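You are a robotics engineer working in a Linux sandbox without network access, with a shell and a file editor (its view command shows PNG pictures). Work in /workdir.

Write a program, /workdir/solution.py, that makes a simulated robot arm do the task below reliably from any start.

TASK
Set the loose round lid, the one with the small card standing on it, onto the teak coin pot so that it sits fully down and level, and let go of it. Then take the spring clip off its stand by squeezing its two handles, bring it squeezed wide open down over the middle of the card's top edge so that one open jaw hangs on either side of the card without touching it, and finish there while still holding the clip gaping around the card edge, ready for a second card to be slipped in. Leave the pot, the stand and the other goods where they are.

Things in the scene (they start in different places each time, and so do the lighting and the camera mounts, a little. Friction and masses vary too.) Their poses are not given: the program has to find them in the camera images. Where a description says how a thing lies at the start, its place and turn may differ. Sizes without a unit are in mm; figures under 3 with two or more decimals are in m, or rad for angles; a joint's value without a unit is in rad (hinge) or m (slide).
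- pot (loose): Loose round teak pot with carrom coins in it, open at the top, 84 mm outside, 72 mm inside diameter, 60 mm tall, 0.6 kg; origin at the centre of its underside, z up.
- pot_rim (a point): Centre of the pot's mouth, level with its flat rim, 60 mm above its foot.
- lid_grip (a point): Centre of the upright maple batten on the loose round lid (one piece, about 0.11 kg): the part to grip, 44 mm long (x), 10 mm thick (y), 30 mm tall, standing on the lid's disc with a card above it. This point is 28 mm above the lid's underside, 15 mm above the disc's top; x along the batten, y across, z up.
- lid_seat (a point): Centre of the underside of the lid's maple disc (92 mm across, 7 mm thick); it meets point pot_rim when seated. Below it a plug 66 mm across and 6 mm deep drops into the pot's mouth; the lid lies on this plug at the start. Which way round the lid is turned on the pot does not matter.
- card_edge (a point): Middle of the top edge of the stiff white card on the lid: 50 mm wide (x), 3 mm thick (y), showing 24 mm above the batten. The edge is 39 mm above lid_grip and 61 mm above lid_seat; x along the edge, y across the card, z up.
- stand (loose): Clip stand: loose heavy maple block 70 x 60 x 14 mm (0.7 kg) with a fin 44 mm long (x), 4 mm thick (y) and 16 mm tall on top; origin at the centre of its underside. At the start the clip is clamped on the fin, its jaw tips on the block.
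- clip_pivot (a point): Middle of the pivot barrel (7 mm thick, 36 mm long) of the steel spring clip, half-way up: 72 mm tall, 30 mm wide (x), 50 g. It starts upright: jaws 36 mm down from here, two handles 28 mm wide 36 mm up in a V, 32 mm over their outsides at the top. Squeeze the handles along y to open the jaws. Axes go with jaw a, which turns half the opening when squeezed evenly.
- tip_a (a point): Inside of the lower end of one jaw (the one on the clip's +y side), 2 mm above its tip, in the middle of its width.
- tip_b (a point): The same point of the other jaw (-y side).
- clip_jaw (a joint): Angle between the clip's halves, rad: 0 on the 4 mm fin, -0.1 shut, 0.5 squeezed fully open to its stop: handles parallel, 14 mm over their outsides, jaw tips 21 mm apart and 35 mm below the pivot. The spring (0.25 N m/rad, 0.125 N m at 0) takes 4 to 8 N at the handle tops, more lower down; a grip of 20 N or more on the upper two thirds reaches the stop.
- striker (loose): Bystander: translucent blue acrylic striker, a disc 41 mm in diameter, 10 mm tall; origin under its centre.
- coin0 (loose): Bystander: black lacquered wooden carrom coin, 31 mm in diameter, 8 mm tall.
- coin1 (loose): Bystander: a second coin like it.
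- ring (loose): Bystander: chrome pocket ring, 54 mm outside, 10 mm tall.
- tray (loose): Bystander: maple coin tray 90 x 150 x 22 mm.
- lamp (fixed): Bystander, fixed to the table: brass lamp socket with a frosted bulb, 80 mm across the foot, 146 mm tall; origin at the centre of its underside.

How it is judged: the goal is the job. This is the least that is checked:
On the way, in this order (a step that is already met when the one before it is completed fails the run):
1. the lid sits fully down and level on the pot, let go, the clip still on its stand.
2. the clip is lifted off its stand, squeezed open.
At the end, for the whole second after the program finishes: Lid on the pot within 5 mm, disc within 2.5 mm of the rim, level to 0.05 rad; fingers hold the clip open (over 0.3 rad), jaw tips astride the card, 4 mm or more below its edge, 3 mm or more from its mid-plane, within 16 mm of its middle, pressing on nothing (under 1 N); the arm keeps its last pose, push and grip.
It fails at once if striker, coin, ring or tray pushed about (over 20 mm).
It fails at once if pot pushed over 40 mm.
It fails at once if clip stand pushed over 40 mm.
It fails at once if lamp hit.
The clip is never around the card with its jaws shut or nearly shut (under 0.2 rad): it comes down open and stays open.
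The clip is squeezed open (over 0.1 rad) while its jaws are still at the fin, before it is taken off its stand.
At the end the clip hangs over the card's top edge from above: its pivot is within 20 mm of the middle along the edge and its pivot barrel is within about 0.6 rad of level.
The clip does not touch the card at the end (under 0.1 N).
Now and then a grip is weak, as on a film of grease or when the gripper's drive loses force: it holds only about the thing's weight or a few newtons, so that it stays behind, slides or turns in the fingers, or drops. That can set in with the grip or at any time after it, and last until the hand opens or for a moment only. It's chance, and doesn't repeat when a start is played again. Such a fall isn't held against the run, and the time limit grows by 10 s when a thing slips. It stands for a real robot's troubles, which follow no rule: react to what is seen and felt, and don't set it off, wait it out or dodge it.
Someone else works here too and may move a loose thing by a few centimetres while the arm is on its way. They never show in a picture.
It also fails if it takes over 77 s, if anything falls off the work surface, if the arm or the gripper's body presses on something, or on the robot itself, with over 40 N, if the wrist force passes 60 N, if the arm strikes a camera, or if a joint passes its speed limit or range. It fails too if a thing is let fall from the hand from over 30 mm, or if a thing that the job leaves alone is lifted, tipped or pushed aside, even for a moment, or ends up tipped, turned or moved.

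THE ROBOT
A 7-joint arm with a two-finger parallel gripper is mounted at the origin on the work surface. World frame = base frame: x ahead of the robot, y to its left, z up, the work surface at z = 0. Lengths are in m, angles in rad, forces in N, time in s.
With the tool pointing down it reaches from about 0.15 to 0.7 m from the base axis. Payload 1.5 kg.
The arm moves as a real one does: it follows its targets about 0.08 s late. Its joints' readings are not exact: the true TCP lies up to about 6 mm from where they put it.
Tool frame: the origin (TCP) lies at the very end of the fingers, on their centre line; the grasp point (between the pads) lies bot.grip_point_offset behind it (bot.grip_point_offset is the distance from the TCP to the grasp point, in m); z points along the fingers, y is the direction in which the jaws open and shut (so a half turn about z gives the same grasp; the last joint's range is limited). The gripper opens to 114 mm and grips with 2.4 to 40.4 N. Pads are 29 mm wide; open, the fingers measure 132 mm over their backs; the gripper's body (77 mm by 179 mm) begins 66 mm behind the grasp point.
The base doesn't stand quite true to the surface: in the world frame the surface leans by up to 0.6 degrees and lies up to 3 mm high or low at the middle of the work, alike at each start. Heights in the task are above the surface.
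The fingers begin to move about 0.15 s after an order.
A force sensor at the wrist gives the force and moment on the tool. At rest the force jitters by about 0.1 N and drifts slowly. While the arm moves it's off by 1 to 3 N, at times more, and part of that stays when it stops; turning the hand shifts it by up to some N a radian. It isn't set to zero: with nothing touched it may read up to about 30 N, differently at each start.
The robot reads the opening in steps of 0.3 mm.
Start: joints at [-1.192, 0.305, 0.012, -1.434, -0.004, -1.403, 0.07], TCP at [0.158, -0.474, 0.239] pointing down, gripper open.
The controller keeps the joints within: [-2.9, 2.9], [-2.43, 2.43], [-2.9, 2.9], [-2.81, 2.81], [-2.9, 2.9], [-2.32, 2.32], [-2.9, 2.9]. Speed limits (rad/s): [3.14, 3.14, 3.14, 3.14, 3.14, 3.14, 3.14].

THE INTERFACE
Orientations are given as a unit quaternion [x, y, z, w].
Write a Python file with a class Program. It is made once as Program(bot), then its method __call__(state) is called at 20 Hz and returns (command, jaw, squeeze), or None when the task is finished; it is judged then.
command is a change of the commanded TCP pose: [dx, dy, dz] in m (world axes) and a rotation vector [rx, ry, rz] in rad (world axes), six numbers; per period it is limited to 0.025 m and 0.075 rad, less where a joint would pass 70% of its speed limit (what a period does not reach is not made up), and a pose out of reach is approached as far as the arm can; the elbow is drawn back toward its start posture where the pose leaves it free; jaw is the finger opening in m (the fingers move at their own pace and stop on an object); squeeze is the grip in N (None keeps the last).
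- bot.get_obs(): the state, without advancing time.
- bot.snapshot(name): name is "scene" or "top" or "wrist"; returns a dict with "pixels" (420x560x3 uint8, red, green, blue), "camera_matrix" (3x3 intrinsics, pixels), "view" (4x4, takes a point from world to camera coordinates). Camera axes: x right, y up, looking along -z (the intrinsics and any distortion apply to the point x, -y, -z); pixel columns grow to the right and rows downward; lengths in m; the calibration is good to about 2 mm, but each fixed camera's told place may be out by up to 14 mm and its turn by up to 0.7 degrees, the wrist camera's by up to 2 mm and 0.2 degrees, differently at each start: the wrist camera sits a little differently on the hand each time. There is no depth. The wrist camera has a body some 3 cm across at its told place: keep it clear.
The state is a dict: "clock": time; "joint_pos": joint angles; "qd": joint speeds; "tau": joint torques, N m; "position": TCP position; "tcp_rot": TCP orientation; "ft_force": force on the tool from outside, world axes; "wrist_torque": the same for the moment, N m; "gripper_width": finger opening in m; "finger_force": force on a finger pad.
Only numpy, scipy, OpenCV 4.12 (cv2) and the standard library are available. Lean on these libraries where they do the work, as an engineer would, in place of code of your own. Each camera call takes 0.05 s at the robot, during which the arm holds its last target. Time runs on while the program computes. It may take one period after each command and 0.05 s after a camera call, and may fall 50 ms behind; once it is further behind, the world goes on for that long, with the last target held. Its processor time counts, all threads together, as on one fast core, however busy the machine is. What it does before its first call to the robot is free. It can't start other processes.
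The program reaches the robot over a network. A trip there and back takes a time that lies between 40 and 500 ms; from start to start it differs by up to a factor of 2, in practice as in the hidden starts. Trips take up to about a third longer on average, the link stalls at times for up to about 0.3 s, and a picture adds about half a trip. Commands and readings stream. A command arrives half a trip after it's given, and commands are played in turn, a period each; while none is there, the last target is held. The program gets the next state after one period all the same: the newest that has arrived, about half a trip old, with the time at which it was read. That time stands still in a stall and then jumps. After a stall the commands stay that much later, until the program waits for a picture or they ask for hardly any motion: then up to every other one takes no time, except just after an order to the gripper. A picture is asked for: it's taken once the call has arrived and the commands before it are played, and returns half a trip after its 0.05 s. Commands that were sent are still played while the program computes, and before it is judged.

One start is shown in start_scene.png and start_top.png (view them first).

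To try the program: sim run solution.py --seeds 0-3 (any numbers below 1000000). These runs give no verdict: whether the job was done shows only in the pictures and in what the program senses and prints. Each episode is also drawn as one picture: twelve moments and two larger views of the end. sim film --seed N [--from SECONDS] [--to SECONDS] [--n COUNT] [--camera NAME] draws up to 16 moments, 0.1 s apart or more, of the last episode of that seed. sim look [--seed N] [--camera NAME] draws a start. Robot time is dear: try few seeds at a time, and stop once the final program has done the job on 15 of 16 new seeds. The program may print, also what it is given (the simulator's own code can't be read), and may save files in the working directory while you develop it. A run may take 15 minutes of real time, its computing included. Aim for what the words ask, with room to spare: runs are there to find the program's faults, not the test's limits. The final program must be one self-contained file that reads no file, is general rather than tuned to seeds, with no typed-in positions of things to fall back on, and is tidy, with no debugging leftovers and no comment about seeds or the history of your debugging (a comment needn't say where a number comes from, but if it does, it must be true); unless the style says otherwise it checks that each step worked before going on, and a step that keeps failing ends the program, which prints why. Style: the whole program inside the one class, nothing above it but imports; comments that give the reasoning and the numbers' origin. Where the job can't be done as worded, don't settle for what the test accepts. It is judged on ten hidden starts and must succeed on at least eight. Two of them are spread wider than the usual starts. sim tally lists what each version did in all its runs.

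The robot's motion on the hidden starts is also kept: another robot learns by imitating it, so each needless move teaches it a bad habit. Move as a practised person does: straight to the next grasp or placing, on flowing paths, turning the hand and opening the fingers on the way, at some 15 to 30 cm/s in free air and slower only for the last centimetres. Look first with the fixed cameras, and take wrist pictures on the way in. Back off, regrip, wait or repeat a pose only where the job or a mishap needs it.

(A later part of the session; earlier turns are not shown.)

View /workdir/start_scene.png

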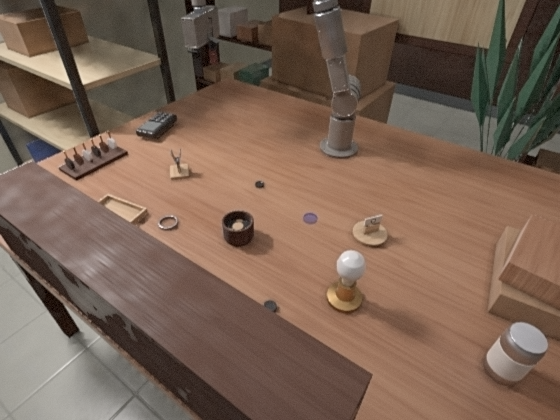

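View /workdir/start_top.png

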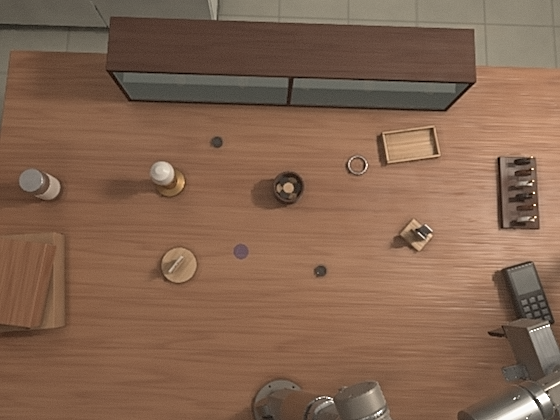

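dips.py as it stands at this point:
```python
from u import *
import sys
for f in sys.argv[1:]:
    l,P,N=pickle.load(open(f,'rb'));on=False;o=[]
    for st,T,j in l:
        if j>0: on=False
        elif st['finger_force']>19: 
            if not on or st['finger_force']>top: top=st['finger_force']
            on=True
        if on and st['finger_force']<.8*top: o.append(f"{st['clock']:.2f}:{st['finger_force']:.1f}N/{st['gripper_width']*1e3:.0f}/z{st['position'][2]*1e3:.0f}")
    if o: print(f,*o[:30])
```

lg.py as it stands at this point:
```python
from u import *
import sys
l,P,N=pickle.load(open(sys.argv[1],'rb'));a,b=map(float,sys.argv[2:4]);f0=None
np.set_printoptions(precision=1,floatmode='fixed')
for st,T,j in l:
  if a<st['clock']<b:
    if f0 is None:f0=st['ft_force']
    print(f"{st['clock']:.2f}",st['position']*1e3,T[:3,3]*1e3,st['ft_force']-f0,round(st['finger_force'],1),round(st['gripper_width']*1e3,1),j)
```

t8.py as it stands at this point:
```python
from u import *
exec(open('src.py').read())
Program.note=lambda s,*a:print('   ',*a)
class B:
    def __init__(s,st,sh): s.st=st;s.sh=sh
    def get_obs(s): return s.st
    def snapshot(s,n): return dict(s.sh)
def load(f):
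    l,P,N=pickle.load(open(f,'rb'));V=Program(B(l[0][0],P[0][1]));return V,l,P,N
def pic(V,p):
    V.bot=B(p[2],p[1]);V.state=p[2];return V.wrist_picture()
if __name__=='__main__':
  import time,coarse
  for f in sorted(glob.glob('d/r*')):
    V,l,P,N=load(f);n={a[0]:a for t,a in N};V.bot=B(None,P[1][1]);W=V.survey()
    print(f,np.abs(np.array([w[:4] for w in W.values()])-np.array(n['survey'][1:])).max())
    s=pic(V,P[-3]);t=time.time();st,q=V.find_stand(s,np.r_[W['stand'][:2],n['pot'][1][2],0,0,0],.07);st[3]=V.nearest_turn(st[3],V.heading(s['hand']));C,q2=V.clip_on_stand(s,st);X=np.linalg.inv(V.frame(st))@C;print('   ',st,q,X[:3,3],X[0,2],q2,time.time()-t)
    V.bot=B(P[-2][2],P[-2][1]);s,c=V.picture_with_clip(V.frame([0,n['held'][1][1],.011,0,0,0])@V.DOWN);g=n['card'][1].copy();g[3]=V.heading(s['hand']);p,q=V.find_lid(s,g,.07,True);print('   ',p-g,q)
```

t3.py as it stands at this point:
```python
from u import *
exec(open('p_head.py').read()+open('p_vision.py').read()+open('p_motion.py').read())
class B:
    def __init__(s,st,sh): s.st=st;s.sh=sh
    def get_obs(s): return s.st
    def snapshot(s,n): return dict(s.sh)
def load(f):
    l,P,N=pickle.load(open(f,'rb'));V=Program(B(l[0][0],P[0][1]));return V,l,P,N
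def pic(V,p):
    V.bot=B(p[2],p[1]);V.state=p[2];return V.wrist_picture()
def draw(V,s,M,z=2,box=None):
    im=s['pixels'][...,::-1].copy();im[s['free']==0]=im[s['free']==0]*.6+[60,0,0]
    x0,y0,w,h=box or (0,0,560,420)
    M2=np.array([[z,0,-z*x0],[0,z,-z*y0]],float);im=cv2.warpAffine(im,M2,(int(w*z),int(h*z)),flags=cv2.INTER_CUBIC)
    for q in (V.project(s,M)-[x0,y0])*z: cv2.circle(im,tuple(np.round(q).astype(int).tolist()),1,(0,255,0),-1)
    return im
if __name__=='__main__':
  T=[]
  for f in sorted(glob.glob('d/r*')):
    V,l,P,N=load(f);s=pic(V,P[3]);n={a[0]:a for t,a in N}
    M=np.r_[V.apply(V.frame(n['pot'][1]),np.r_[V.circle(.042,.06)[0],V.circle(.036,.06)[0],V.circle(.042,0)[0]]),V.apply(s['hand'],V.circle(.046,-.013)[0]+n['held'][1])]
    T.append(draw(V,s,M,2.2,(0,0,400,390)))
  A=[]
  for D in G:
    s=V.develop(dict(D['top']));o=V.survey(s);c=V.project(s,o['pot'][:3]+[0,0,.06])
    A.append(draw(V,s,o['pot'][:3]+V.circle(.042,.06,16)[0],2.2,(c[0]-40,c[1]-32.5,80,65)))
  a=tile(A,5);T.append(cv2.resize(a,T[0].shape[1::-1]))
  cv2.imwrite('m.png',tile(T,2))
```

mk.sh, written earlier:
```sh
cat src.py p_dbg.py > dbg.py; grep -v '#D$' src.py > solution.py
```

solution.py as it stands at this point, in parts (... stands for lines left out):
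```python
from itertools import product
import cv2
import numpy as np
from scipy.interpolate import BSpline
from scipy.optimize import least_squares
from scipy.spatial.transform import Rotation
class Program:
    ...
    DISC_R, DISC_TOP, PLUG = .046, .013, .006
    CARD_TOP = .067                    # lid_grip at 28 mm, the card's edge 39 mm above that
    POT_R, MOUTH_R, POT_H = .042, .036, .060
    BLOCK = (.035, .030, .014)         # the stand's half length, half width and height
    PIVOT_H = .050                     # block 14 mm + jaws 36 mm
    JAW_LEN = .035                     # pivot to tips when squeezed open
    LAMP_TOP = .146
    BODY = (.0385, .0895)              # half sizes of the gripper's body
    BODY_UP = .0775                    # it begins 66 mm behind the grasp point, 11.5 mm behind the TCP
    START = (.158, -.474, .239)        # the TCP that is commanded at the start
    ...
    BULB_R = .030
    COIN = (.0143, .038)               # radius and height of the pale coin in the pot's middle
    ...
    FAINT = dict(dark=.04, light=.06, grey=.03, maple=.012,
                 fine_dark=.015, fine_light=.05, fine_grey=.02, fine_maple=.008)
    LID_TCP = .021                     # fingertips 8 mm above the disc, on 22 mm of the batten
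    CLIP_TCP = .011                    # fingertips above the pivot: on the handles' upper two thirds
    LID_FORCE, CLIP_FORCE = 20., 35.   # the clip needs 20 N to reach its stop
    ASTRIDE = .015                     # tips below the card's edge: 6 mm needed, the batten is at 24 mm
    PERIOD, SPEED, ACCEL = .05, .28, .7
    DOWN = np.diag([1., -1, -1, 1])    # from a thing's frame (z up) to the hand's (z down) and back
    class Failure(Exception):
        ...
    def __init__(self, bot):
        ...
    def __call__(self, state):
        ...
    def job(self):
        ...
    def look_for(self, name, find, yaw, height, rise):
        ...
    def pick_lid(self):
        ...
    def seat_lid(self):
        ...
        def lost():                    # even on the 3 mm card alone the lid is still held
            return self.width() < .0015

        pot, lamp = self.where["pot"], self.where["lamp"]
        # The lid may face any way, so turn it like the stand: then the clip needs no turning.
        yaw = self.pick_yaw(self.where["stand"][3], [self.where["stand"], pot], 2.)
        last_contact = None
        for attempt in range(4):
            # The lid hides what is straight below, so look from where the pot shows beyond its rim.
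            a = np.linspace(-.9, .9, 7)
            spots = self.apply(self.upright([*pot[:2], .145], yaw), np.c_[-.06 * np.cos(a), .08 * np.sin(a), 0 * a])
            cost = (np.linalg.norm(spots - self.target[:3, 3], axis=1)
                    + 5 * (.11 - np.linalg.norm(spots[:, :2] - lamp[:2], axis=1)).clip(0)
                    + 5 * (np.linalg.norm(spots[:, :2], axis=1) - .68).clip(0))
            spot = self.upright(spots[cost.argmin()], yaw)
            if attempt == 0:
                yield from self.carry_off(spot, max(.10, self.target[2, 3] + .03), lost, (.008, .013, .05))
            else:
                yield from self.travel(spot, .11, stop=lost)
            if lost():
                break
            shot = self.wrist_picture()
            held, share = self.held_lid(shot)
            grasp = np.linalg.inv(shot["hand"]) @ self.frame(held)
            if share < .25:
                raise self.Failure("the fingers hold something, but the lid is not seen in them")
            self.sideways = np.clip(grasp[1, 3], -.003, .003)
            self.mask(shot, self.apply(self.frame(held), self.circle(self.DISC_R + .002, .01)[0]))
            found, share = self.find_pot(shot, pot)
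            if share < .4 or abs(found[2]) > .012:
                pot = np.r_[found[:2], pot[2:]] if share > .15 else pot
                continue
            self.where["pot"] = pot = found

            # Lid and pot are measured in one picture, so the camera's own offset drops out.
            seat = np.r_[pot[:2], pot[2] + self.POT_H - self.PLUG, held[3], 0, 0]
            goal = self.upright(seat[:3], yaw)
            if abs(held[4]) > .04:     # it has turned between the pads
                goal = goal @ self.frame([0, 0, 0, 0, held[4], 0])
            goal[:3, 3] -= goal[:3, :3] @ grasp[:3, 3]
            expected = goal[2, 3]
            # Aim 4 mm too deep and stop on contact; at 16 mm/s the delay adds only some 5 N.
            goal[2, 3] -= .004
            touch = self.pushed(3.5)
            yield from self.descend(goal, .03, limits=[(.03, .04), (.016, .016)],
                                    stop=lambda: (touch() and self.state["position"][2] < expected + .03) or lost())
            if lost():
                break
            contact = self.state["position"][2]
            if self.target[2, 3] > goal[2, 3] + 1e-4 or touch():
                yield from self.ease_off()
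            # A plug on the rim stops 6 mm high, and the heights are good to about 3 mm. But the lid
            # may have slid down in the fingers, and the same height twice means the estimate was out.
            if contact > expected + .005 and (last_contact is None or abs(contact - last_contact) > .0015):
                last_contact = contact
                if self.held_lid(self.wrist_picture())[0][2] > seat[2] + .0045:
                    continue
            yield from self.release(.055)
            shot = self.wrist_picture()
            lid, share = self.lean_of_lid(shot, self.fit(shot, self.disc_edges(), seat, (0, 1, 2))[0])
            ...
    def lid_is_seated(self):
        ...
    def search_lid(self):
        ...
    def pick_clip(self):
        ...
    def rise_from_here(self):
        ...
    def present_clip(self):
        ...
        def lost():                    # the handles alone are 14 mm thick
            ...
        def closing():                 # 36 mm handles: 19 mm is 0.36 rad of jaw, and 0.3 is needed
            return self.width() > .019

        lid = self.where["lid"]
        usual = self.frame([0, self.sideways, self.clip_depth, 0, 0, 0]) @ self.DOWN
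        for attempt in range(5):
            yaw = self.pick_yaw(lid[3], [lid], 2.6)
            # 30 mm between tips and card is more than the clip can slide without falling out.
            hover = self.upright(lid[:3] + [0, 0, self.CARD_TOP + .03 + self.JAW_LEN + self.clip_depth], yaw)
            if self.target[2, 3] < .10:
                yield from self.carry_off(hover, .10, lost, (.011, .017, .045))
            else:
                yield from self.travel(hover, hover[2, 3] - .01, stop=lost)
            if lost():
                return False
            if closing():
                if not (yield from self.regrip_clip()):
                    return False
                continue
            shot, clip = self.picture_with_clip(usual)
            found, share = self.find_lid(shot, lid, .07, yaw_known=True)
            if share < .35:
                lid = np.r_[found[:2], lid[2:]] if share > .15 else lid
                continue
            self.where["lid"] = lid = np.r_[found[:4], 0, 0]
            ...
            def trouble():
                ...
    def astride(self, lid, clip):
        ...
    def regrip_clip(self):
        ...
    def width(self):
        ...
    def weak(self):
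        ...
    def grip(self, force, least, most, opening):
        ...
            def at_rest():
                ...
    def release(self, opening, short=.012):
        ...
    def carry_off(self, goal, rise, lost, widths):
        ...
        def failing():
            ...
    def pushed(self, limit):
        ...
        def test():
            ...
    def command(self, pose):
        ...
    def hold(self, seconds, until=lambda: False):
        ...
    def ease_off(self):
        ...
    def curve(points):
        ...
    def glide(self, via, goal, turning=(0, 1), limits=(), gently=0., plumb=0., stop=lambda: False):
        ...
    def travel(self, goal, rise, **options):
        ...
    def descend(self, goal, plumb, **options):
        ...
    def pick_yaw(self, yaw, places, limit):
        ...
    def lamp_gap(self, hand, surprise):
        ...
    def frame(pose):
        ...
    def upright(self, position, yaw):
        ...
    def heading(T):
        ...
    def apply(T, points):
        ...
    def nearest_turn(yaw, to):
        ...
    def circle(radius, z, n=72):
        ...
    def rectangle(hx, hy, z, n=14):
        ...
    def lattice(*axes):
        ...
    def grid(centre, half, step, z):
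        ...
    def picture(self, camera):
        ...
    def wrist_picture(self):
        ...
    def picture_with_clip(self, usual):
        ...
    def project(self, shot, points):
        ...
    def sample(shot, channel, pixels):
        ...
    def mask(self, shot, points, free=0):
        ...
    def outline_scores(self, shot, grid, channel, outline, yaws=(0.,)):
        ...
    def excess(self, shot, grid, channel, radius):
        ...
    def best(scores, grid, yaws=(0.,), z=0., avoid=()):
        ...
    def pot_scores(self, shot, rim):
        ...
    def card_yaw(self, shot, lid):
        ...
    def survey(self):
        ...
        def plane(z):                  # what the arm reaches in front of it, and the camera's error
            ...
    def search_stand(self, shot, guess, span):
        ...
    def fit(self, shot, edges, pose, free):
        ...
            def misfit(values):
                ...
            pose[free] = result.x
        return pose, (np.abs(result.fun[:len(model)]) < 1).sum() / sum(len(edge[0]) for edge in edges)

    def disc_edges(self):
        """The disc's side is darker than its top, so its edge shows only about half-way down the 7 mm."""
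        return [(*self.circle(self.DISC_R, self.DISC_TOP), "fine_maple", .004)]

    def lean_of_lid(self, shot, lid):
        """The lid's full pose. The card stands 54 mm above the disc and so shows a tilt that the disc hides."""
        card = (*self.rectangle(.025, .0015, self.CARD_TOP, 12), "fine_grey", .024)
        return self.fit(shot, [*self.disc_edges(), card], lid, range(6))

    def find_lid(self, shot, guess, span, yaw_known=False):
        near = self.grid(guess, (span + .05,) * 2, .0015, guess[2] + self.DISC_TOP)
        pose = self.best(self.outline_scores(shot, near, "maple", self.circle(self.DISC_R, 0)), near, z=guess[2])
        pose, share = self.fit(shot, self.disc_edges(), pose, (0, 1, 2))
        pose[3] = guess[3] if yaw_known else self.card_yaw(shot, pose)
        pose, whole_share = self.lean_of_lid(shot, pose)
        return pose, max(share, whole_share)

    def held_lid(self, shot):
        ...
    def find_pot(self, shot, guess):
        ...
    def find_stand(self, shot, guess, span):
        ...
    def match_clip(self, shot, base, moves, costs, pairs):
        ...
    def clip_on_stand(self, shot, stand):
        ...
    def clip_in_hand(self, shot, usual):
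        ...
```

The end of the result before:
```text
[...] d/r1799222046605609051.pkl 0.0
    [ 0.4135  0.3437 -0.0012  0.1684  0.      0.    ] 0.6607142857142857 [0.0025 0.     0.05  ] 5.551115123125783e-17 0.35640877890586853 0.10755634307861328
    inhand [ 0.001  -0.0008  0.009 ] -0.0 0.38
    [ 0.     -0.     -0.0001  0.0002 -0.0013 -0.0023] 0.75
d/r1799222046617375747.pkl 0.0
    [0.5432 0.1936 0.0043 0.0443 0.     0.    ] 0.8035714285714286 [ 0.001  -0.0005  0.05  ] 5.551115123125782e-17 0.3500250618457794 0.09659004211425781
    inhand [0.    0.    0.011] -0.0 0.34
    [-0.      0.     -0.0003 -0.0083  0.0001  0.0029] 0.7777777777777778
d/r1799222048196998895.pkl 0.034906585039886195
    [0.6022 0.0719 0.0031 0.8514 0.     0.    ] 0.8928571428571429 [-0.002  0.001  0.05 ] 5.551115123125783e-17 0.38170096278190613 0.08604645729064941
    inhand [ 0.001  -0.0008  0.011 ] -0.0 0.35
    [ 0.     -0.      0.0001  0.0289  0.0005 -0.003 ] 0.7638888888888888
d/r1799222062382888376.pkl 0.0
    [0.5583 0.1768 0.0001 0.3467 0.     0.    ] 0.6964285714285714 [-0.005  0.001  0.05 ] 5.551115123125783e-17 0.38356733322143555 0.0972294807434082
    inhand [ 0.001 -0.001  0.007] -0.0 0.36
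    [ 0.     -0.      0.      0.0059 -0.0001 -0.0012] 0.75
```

```bash
cd /workdir; python3 - <<'E'
s=open('src.py').read()
s=s.replace('''    def lean_of_lid(self, shot, lid):
        """The lid's full pose. The card stands 54 mm above the disc and so shows a tilt that the disc hides."""''','''    def fit_lid(self, shot, lid, free=range(6)):
        """Fit disc and card. The card stands 54 mm above the disc and so shows a tilt that the disc hides."""''')
s=s.replace("card], lid, range(6))","card], lid, free)").replace("self.lean_of_lid(","self.fit_lid(")
s=s.replace('''span, yaw_known=False):
''','''span, seated=False):
        """A lid known to be seated is level and turned about as guessed, so a bit of its card is enough."""
''').replace("yaw_known=True","seated=True").replace("if yaw_known else","if seated else").replace("pose, whole_share = self.fit_lid(shot, pose)","pose, whole_share = self.fit_lid(shot, pose, range(4 if seated else 6))").replace("self.where[\"lid\"] = lid = np.r_[found[:4], 0, 0]","self.where[\"lid\"] = lid = found")
open('src.py','w').write(s)
E
sh mk.sh; mv d/r* old/; sim run dbg.py --seeds 9-16 | grep -v drawn; python3 dips.py d/r*
```

```text
seed 9: ran (20.94 s, 0.54 s of it while the program computed)
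  peaks (forces smoothed over 0.04 s; joint_speed as a share of its limit): {'wrist_N': 8.67, 'joint_speed': 0.47}; upsets: ['lid was moved 22 mm at 3.5 s']
  printed:
    d/r1799222370522212753.pkl
    0.12 survey [0.5325 0.27   0.     0.    ] [ 0.5125 -0.2425  0.      0.    ] [0.4325 0.36   0.     1.8151] [ 0.692  -0.0875  0.      0.589 ]
    4.10 lid [ 0.398   0.3446  0.0061  1.838   0.1086 -0.0145] 0.89
    6.15 gripped 0.009805 [-0.0016  0.0007 -0.0007]
    9.70 held [-0.0005  0.0003  0.0225] [ 0.0853 -0.0018] 0.52
    9.70 pot [ 0.5026 -0.2497  0.0035  0.      0.      0.    ] 0.65
    11.83 touch [-0.0001 -0.0007  0.005 ] high 0.001
    12.58 seated [ 0.0009 -0.0011 -0.     -0.0071 -0.0122 -0.0145] 0.52
    14.38 stand [ 0.6781 -0.0909  0.0012  0.7049  0.      0.    ] 0.61
    14.38 clip [0.0025 0.001  0.05  ] 0.0 0.35420832443237305
    16.29 gripped 0.013515 [ 0.0001 -0.004   0.0005]
    18.19 inhand [ 0.001  -0.0002  0.011 ] -0.0 0.31
    18.19 card [ 0.5034 -0.2504  0.0573  0.617   0.      0.    ] 0.74 0.032
    19.41 inhand [ 0.001  -0.0002  0.011 ] -0.0 0.28
    Done: jaw tips 15 mm below the card's edge, -0.1 mm along it and 0.0 mm across from its middle, handles 13.5 mm apart.
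seed 10: ran (20.0 s, 0.53 s of it while the program computed)
  peaks (forces smoothed over 0.04 s; joint_speed as a share of its limit): {'wrist_N': 8.27, 'joint_speed': 0.35}
  printed:
    d/r1799222370366838661.pkl
    0.11 survey [0.56 0.4  0.   0.  ] [ 0.435 -0.22   0.     0.   ] [0.595  0.29   0.     2.6529] [ 0.56   -0.0375  0.      0.4909]
    4.17 lid [ 0.595   0.2899  0.0048  2.6625  0.0182 -0.0164] 0.81
    4.17 gap 0.04326520716563035
    5.97 gripped 0.009805 [-0.0009 -0.0001 -0.0007]
    9.03 held [ 0.001  -0.002   0.0197] [-0.0168 -0.0019] 0.57
    9.03 pot [ 0.438  -0.2227  0.0001  0.      0.      0.    ] 0.65
    11.17 touch [-0.0005 -0.0001  0.0047] high 0.0007
    11.92 seated [ 0.     -0.0008  0.0026 -0.0044 -0.0018 -0.0074] 0.41
    13.67 stand [ 0.5621 -0.0402 -0.0018  0.4547  0.      0.    ] 0.61
    13.67 clip [0.001 0.001 0.05 ] 0.0 0.3829803168773651
    15.47 gripped 0.013515 [ 0.0003 -0.0056  0.0006]
    17.32 inhand [-0.    -0.002  0.009] -0.0 0.36
    17.32 card [ 0.4379 -0.2228  0.0539  0.5164  0.      0.    ] 0.76 0.024
    18.52 inhand [-0.    -0.002  0.009] -0.0 0.35
    Done: jaw tips 16 mm below the card's edge, -0.1 mm along it and -0.1 mm across from its middle, handles 13.5 mm apart.
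seed 11: ran (20.73 s, 0.53 s of it while the program computed)
  peaks (forces smoothed over 0.04 s; joint_speed as a share of its limit): {'wrist_N': 9.06, 'joint_speed': 0.39}
  printed:
    d/r1799222370481961561.pkl
    0.12 survey [0.65   0.3325 0.     0.    ] [ 0.395  -0.1125  0.      0.    ] [ 0.62   -0.2475  0.      0.733 ] [0.5075 0.283  0.     0.6872]
    3.08 lid [ 0.6378 -0.2474  0.0048  0.7412 -0.0065 -0.0062] 0.79
    4.94 gripped 0.009805 [-0.0001 -0.0007 -0.0007]
    8.44 held [-0.0008  0.0002  0.0209] [ 0.0206 -0.0016] 0.56
    8.44 pot [ 0.4087 -0.1146 -0.002   0.      0.      0.    ] 0.62
    10.44 touch [-0.0002 -0.0002  0.0072] high 0.0032
    11.19 seated [ 0.     -0.0002  0.0021  0.0072 -0.0132 -0.0123] 0.42
    13.61 stand [0.5262 0.2833 0.     0.7298 0.     0.    ] 0.86
    13.61 clip [0.    0.001 0.05 ] 0.0 0.3573496639728546
    15.47 gripped 0.013515 [ 0.001  -0.0038 -0.0001]
    17.98 inhand [ 0.001  -0.0003  0.009 ] -0.0 0.29
    17.98 card [ 0.409  -0.1149  0.0532  0.7207  0.      0.    ] 0.74 0.041
    19.19 inhand [ 0.     -0.0003  0.011 ] -0.0 0.3
    Done: jaw tips 18 mm below the card's edge, -1.7 mm along it and -0.1 mm across from its middle, handles 13.5 mm apart.
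seed 12: ran (20.12 s, 0.44 s of it while the program computed)
  peaks (forces smoothed over 0.04 s; joint_speed as a share of its limit): {'wrist_N': 10.61, 'joint_speed': 0.23}
  printed:
    d/r1799222370487054193.pkl
    0.12 survey [0.6025 0.3425 0.     0.    ] [ 0.4975 -0.16    0.      0.    ] [0.56   0.18   0.     0.6632] [0.432  0.15   0.     0.2945]
    4.17 lid [ 0.5616  0.1708  0.0059  0.702  -0.0218 -0.0078] 0.83
    6.05 gripped 0.009805 [-0.0008 -0.0005 -0.0008]
    8.20 held [ 0.0015 -0.0001  0.0199] [-0.0238 -0.011 ] 0.59
    8.20 pot [ 0.5008 -0.171   0.0034  0.      0.      0.    ] 0.69
    10.45 touch [-0.0006 -0.0005  0.0045] high 0.0005
    11.20 seated [-0.0006 -0.0004  0.0008  0.0124 -0.0215 -0.0032] 0.46
    13.38 stand [0.4316 0.1405 0.0031 0.2855 0.     0.    ] 0.68
    13.38 clip [-0.0025  0.      0.05  ] 0.0 0.37812829422950744
    15.18 gripped 0.013515 [-0.0004 -0.0039  0.0002]
    17.38 inhand [ 0.001  -0.0001  0.009 ] -0.0 0.35
    17.38 card [ 0.5001 -0.1711  0.0579  0.3057  0.      0.    ] 0.78 0.004
    18.60 inhand [-0.     -0.0006  0.011 ] -0.0 0.35
    Done: jaw tips 18 mm below the card's edge, -1.6 mm along it and 0.2 mm across from its middle, handles 13.5 mm apart.
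seed 13: ran (20.77 s, 0.45 s of it while the program computed)
  peaks (forces smoothed over 0.04 s; joint_speed as a share of its limit): {'wrist_N': 10.18, 'joint_speed': 0.24}; upsets: ['lid was moved 32 mm at 3.6 s']
  printed:
    d/r1799222389055763211.pkl
    0.15 survey [0.6375 0.3475 0.     0.    ] [ 0.4975 -0.2     0.      0.    ] [0.475  0.425  0.     0.1745] [ 0.6025 -0.055   0.      0.2945]
    4.59 lid [ 0.4442  0.3856  0.0056  0.1745 -0.0553  0.0125] 0.71
    6.68 gripped 0.009805 [-0.001  -0.0004 -0.0008]
    9.63 held [0.0023 0.0007 0.0198] [-0.0272 -0.0036] 0.54
    9.63 pot [ 0.4873 -0.2086  0.0034  0.      0.      0.    ] 0.65
    11.87 touch [-0.0007 -0.0004  0.0045] high 0.0005
    12.62 seated [-0.0006 -0.0009  0.0002 -0.0073 -0.0185 -0.007 ] 0.48
    14.31 stand [ 0.5908 -0.066   0.0035  0.2655  0.      0.    ] 0.66
    14.31 clip [-0.0015  0.0005  0.05  ] 0.0 0.34020904517173767
    16.25 gripped 0.013515 [ 0.0003 -0.0046  0.0006]
    18.00 inhand [0.     0.0007 0.011 ] -0.0 0.34
    18.00 card [ 0.4869 -0.2094  0.0571  0.3054  0.      0.    ] 0.75 0.016
    19.24 inhand [0.     0.0007 0.011 ] -0.0 0.3
    Done: jaw tips 15 mm below the card's edge, -0.2 mm along it and -0.4 mm across from its middle, handles 13.5 mm apart.
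seed 14: ran (14.0 s, 0.38 s of it while the program computed)
  peaks (forces smoothed over 0.04 s; joint_speed as a share of its limit): {'wrist_N': 8.67, 'joint_speed': 0.25}
  printed:
    d/r1799222389923542346.pkl
    0.12 survey [0.595  0.3825 0.     0.    ] [0.415 0.165 0.    0.   ] [ 0.555  -0.2475  0.      0.6283] [ 0.692  -0.072   0.      1.1781]
    3.21 lid [ 0.556  -0.2628  0.0034  0.6458 -0.0168 -0.0092] 0.82
    5.06 gripped 0.009805 [-0.0007 -0.0001 -0.0008]
    7.51 held [-0.0005  0.0003  0.0198] [-0.0065 -0.0081] 0.53
    7.51 pot [0.424  0.1518 0.0013 0.     0.     0.    ] 0.47
    9.47 touch [-0.0004  0.0005  0.0058] high 0.0018
    10.22 seated [-0.      0.0004  0.0036  0.0042  0.0062 -0.006 ] 0.4
    12.43 stand [ 0.6961 -0.0892  0.0027  1.1795  0.      0.    ] 0.68
    12.43 clip [-0.001  0.002  0.05 ] 0.0 0.1876523494720459
    Stopped: the clip is not on its stand; one that lies flat cannot be taken by its handles
seed 15: ran (20.12 s, 0.57 s of it while the program computed)
  peaks (forces smoothed over 0.04 s; joint_speed as a share of its limit): {'wrist_N': 7.03, 'joint_speed': 0.26}
  printed:
    d/r1799222392455750431.pkl
    0.12 survey [0.54   0.3275 0.     0.    ] [0.67   0.0175 0.     0.    ] [ 0.56   -0.18    0.      1.9897] [0.5825 0.1875 0.     1.7671]
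    2.76 lid [ 0.5642 -0.1872  0.0048  1.9959  0.0104 -0.0157] 0.9
    4.61 gripped 0.010069999999999999 [-0.0017 -0.0004 -0.0008]
    6.46 held [ 0.0023 -0.0021  0.0193] [-0.0128  0.0075] 0.58
    6.46 pot [0.6744 0.0117 0.0037 0.     0.     0.    ] 0.57
    8.05 touch [-0.0003  0.0004  0.0144] high 0.0104
    8.20 on the rim
    9.41 held [ 0.0023 -0.0021  0.0194] [-0.0112  0.0017] 0.57
    9.41 pot [0.6719 0.0106 0.0068 0.     0.     0.    ] 0.44
    11.50 touch [0.     0.0001 0.0054] high 0.0014
    12.25 seated [ 0.0001  0.0002  0.0005 -0.0132 -0.0075  0.018 ] 0.46
    13.89 stand [0.5851 0.1804 0.0058 1.7762 0.     0.    ] 0.89
    13.89 clip [-0.004  -0.0015  0.05  ] 0.0 0.35514471340179443
    15.68 gripped 0.013515 [ 0.0001 -0.      0.0003]
    17.48 inhand [ 0.001  -0.0021  0.011 ] -0.0 0.23
    17.48 card [ 0.6725  0.0113  0.0608 -1.3433  0.      0.    ] 0.75 0.035
    18.63 inhand [ 0.001  -0.0021  0.011 ] -0.0 0.22
    Done: jaw tips 15 mm below the card's edge, 1.4 mm along it and -0.3 mm across from its middle, handles 13.5 mm apart.
seed 16: ran (21.14 s, 0.47 s of it while the program computed)
  peaks (forces smoothed over 0.04 s; joint_speed as a share of its limit): {'wrist_N': 9.41, 'joint_speed': 0.29}; upsets: ['lid was moved 20 mm at 2.9 s']
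  printed:
    d/r1799222392459767591.pkl
    0.14 survey [0.5975 0.415  0.     0.    ] [ 0.3525 -0.2975  0.      0.    ] [0.535  0.195  0.     2.0944] [0.6325 0.02   0.     2.5525]
    3.77 lid [ 0.5646  0.2051  0.0059  2.1251  0.0045 -0.0134] 0.88
    5.77 gripped 0.010069999999999999 [-0.0014  0.0021 -0.0006]
    8.52 held [ 0.0037 -0.0005  0.0193] [-0.0228 -0.001 ] 0.62
    8.52 pot [ 0.3627 -0.2939  0.0008  0.      0.      0.    ] 0.63
    10.64 touch [-0.0008 -0.0004  0.0055] high 0.0015
    11.39 seated [-0.001  -0.0004  0.0014  0.0053 -0.0178  0.0049] 0.54
    13.88 stand [0.6413 0.0343 0.0008 2.5493 0.     0.    ] 0.75
    13.88 clip [ 0.0005 -0.0005  0.05  ] 0.0 0.3415698490142822
    15.82 gripped 0.013515 [0.0003 0.0024 0.0005]
    18.37 inhand [ 0.    -0.001  0.011] -0.0 0.31
    18.37 card [ 0.3617 -0.2937  0.0549 -0.6073  0.      0.    ] 0.75 -0.017
    19.61 inhand [ 0.    -0.001  0.011] -0.0 0.29
    Done: jaw tips 16 mm below the card's edge, -0.3 mm along it and -0.5 mm across from its middle, handles 13.5 mm apart.
8 run
```

```bash
cd /workdir; python3 lg.py d/r1799222392455750431.pkl 6.9 8.3; cat > t9.py <<'E'
from t8 import *
from t3 import draw
T=[]
def get(f,j): 
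    V,l,P,N=load(f);return V,pic(V,P[j]),N
V,s,N=get('d/r1799222389923542346.pkl',-1);st=[a for t,a in N if a[0]=='stand'][0][1]
T.append(draw(V,s,V.apply(V.frame(st),V.rectangle(*V.BLOCK)[0]),3,(130,130,200,180)))
s['pixels']=np.repeat(np.clip(100+(s['grey']+.6)*200,0,255).astype(np.uint8)[...,None],3,2);T.append(draw(V,s,np.zeros((1,3)),3,(130,130,200,180)))
V,s,N=get('d/r1799222370522212753.pkl',2);st=[a for t,a in N if a[0]=='lid'][0][1]
T.append(draw(V,s,V.apply(V.frame(st),np.r_[V.circle(.046,.013)[0],V.rectangle(.025,.0015,.067,5)[0]]),1.5,(50,0,400,360)))
for j,k in((3,0),(5,1)):
  V,s,N=get('d/r1799222392455750431.pkl',j);st=[a for t,a in N if a[0]=='pot'][k][1]
  T.append(draw(V,s,V.apply(V.frame(st),np.r_[V.circle(.042,.06)[0],V.circle(.036,.06)[0],V.circle(*V.COIN,20)[0]]),2,(130,0,300,270)))
V,s,N=get('d/r1799222392455750431.pkl',-1);s['free'][:]=1;T.append(draw(V,s,np.zeros((1,3)),3,(130,170,200,180)))
cv2.imwrite('m.png',tile(T,3))
E
python3 t9.py
```

View /workdir/m.png

```text
6.95 [603.6  40.6 143.8] [628.7  30.8 135.9] [0.0 0.0 0.0] 19.9 9.8 0.0
7.00 [608.5  39.3 142.4] [638.4  26.9 131.9] [ 0.7 -0.4  0.2] 19.9 9.8 0.0
7.05 [614.5  37.0 140.6] [648.6  22.8 127.1] [ 0.9 -0.4 -0.1] 19.9 9.8 0.0
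7.10 [621.4  34.1 138.2] [657.2  19.4 122.2] [ 1.6 -0.5 -0.0] 19.9 9.8 0.0
7.15 [630.2  30.7 134.9] [663.9  16.7 117.1] [ 1.6 -0.3 -1.1] 19.9 9.8 0.0
7.20 [640.0  26.7 130.8] [668.5  14.8 112.2] [ 2.6 -1.3 -0.6] 19.9 9.8 0.0
7.25 [650.6  22.6 125.8] [671.0  13.8 107.6] [ 2.2 -1.7  0.1] 19.9 9.8 0.0
7.30 [660.0  18.6 120.5] [671.8  13.5 104.0] [ 3.0 -1.3  0.0] 19.9 9.8 0.0
7.35 [665.2  14.3 115.2] [671.8  13.5 101.9] [ 2.9 -0.9 -0.4] 19.9 9.8 0.0
7.40 [669.2  10.0 110.0] [671.8  13.5  99.9] [ 3.6 -3.0 -0.9] 19.9 9.8 0.0
7.45 [670.4   9.1 105.6] [671.8  13.5  97.9] [ 2.1 -1.7 -0.5] 19.9 9.8 0.0
7.50 [671.3  10.6 102.4] [671.9  13.7  95.9] [ 1.9 -0.5 -1.5] 19.9 9.8 0.0
7.55 [672.6  11.5 101.3] [671.8  13.9  93.9] [ 1.7 -1.5  0.1] 19.9 9.8 0.0
7.60 [673.9  13.0 100.7] [671.6  13.9  92.0] [ 2.6 -0.7 -0.1] 19.9 9.8 0.0
7.65 [674.0  14.1  99.2] [671.5  13.8  90.0] [ 1.6 -1.7  0.1] 19.9 9.8 0.0
7.70 [673.7  15.5  97.0] [671.3  13.7  88.7] [ 2.0 -0.7 -0.5] 19.9 9.8 0.0
7.75 [673.2  16.2  94.6] [671.2  13.5  87.9] [ 2.0 -0.4 -0.3] 19.9 9.8 0.0
7.80 [672.6  15.8  92.3] [671.1  13.3  87.1] [ 1.9 -0.9 -0.2] 19.9 9.8 0.0
7.85 [672.1  15.1  90.3] [671.1  13.1  86.3] [ 2.7 -2.2  0.1] 19.9 9.8 0.0
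7.90 [671.6  14.5  88.8] [671.1  13.1  85.5] [ 2.1 -1.5 -0.4] 19.9 9.8 0.0
7.95 [671.4  14.2  87.8] [671.2  13.0  84.8] [ 1.9 -1.4 -0.6] 19.9 9.8 0.0
8.00 [671.5  14.0  87.6] [671.2  13.0  84.0] [ 1.4 -0.3  2.0] 19.9 9.8 0.0
8.05 [671.5  13.9  87.4] [671.2  13.0  84.7] [ 1.1 -0.3  3.7] 19.9 10.1 0.0
8.10 [671.5  13.9  87.3] [671.2  13.0  86.6] [ 1.2 -0.4  5.2] 19.9 10.1 0.0
8.15 [671.4  13.8  87.1] [671.2  13.0  87.4] [ 1.0 -0.1  7.0] 19.9 10.1 0.0
8.20 [671.4  13.8  87.1] [671.2  13.0  88.3] [1.2 0.0 6.8] 19.9 10.1 0.0
```

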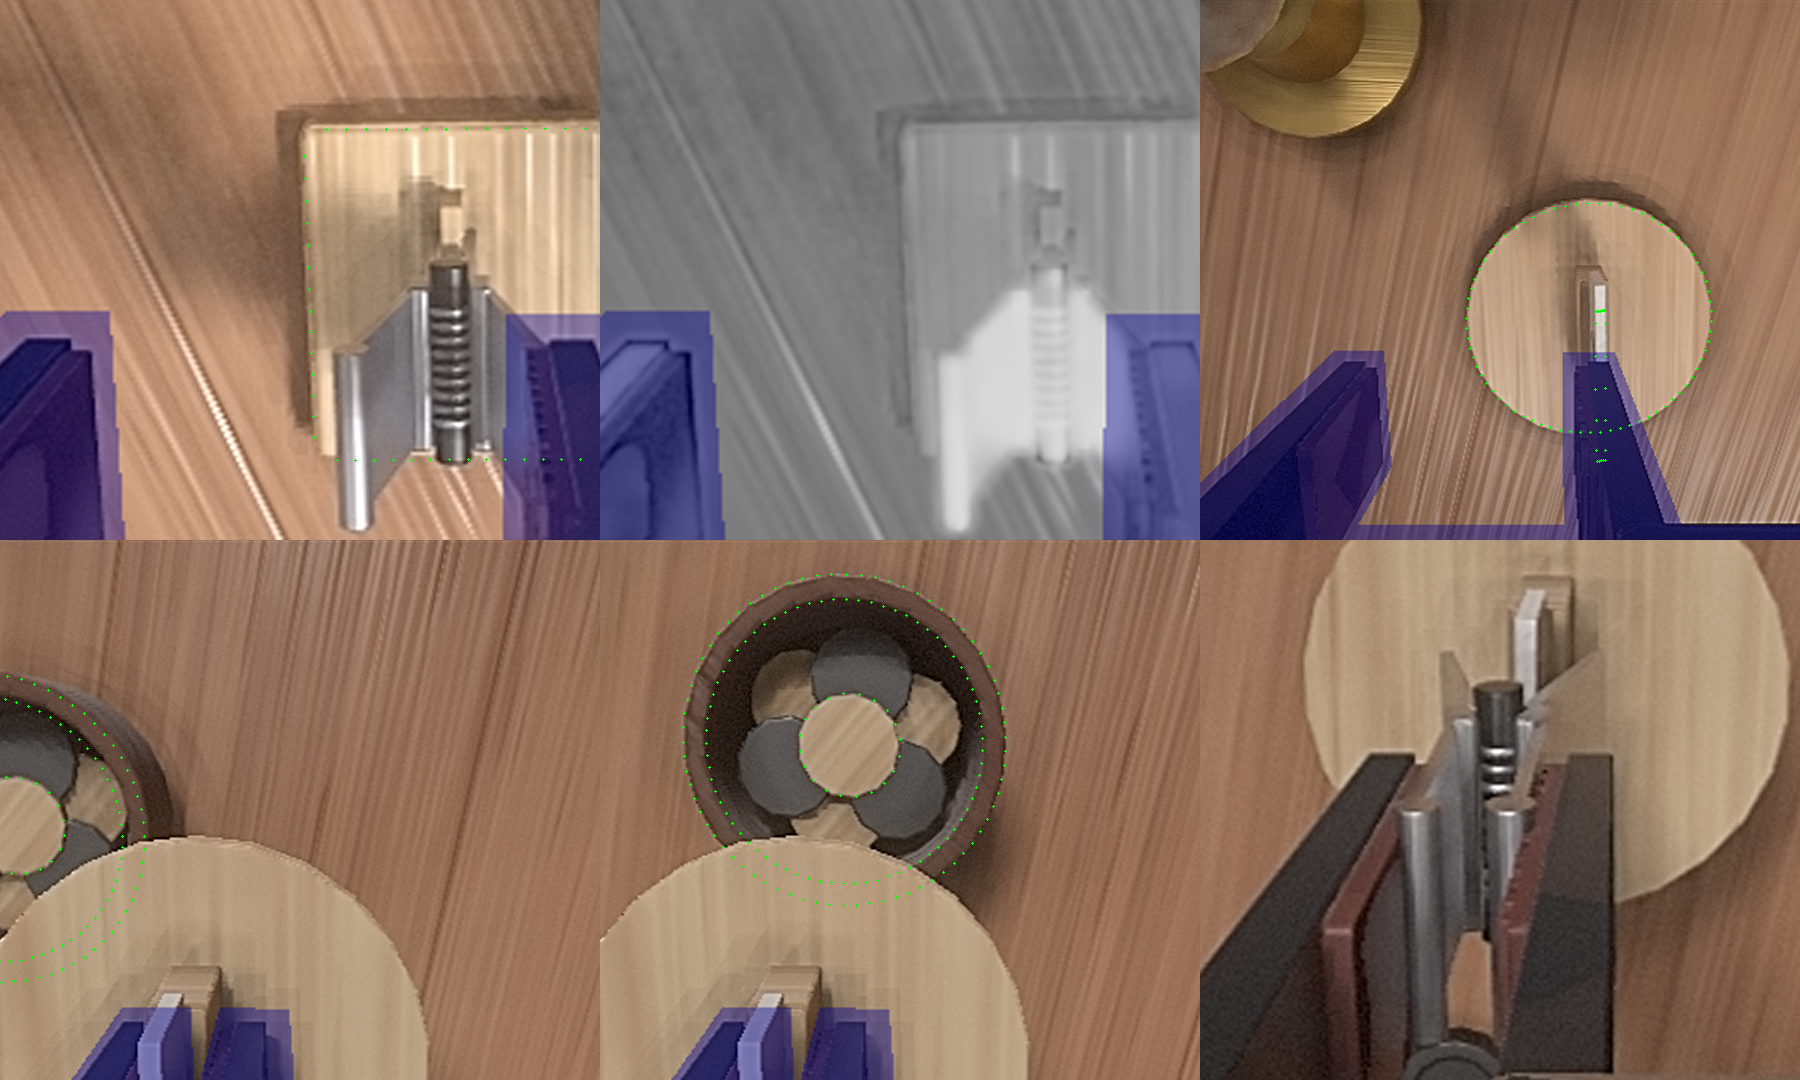

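```bash
cd /workdir; cat > t10.py <<'E'
from t8 import *
Program.note=lambda s,*a:0
R=[]
for f in sorted(glob.glob('old/r*'))[3:]+sorted(glob.glob('d/r*')):
    V,l,P,N=load(f)
    for t,a in N:
        if a[0]!='pot':continue
        p=[p for p in P if p[2] and p[2]['clock']==t][0];s=pic(V,p);h,_=V.held_lid(s);V.mask(s,V.apply(V.frame(h),V.circle(.048,.01)[0]))
        tr=[b for t2,b in N if b[0]=='card']
        if not tr: continue
        tr=tr[0][1];loc=V.apply(np.linalg.inv(s['hand']),a[1][:3])[:2]*1e3;o=[]
        for c in((.0143,.038),(.0143,.040),(.0143,.036),(.0146,.038),(.014,.038)):
            V.COIN=c;q,sh=V.find_pot(s,a[1]*[1,1,0,0,0,0]);e=(q[:3]-tr[:3]+[0,0,.054])*1e3;e[:2]=(s['hand'][:3,:3].T@e)[:2];o.append(e)
        R.append(o);print(loc.round(),*np.round(o,1))
R=np.array(R);print(R.mean(0),R.std(0))
E
python3 t10.py
```

```text
[ 57. -63.] [-0.3 -0.9 -2.5] [-0.2  0.3 -0.5] [-0.1  1.5  1.9] [-0.1  1.3  1.5] [-0.2 -0.2 -1.4]
[26. 74.] [-0.5 -0.4 -1.1] [-0.4 -0.5 -1.1] [-0.5 -0.5 -1. ] [-0.4 -0.5 -1. ] [-0.5 -0.5 -0.9]
[ 33. -74.] [ 1.4 -0.1  1.2] [ 1.4 -0.1  1.1] [1.4 0.  1.3] [ 1.4 -0.   1.2] [ 1.4 -0.   1.3]
[ 59. -14.] [2.  0.8 0.5] [2.  0.8 0.4] [2.  0.7 0.7] [2.1 0.7 0.3] [1.9 0.8 0.8]
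[44. 62.] [-0.1 -0.4  0.3] [-0.1 -0.5  0.4] [-0.2 -0.3  0.2] [-0.1 -0.4  0.3] [-0.1 -0.5  0.5]
[43. 57.] [ 0.  -0.4  0.2] [ 0.1 -0.5  0.1] [ 0.  -0.4  0.2] [ 0.1 -0.4  0.1] [ 0.  -0.4  0.2]
[37. 66.] [ 0.4 -0.2  0.1] [ 0.5 -0.4  0.4] [ 0.4 -0.4  0.3] [ 0.4 -0.4  0.3] [ 0.4 -0.4  0.4]
[ 38. -70.] [-0.4  0.1 -1.5] [-0.   1.3  0.5] [-0.5 -0.5 -2.6] [-0.3  0.2 -1.5] [-0.3  0.6 -0.7]
[35. 64.] [ 0.1 -0.   0.2] [ 0.1 -0.1  0.2] [ 0.1 -0.   0.3] [ 0.1 -0.1  0.2] [ 0.1 -0.   0.3]
[ 48. -57.] [-0.  -0.5 -1.2] [-0.  -0.2 -0.8] [-0.  -0.4 -1. ] [ 0.  -0.3 -1. ] [-0.1 -0.3 -0.8]
[35. 74.] [ 0.7  0.1 -0.5] [ 0.7  0.1 -0.7] [ 0.7  0.1 -0.4] [ 0.7  0.1 -0.6] [ 0.7  0.1 -0.5]
[23. 66.] [-0.3 -1.   0.3] [-0.3 -1.1  0.2] [-0.3 -1.   0.4] [-0.2 -1.1  0.3] [-0.3 -1.1  0.4]
[24. 70.] [ 0.6 -0.5  0.3] [ 0.7 -0.7  0.3] [ 0.6 -0.5  0.4] [ 0.7 -0.6  0.3] [ 0.6 -0.7  0.7]
[ 41. -67.] [-0.  -1.9 -3.1] [0.7 1.1 2.4] [-0.3 -2.8 -4.7] [0.7 1.3 2.8] [ 0.1 -1.3 -2. ]
[64.  3.] [ 0.5  0.7 -0. ] [ 0.6  0.7 -0.2] [0.6 0.6 0.1] [1.1 0.7 0.6] [0.5 0.6 0.2]
[43. 54.] [ 1.  -0.4 -0.1] [ 1.  -0.4 -0.1] [ 1.  -0.3 -0.2] [ 1.  -0.5  0. ] [ 1.  -0.4 -0. ]
[[ 0.3251 -0.3175 -0.436 ]
 [ 0.4261 -0.0048  0.1613]
 [ 0.3126 -0.2631 -0.2505]
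 [ 0.46    0.0026  0.2434]
 [ 0.3402 -0.2261 -0.0957]] [[0.6724 0.6112 1.1217]
 [0.6409 0.6543 0.784 ]
 [0.6751 0.8805 1.4966]
 [0.6913 0.6706 1.0048]
 [0.6442 0.556  0.8524]]
```

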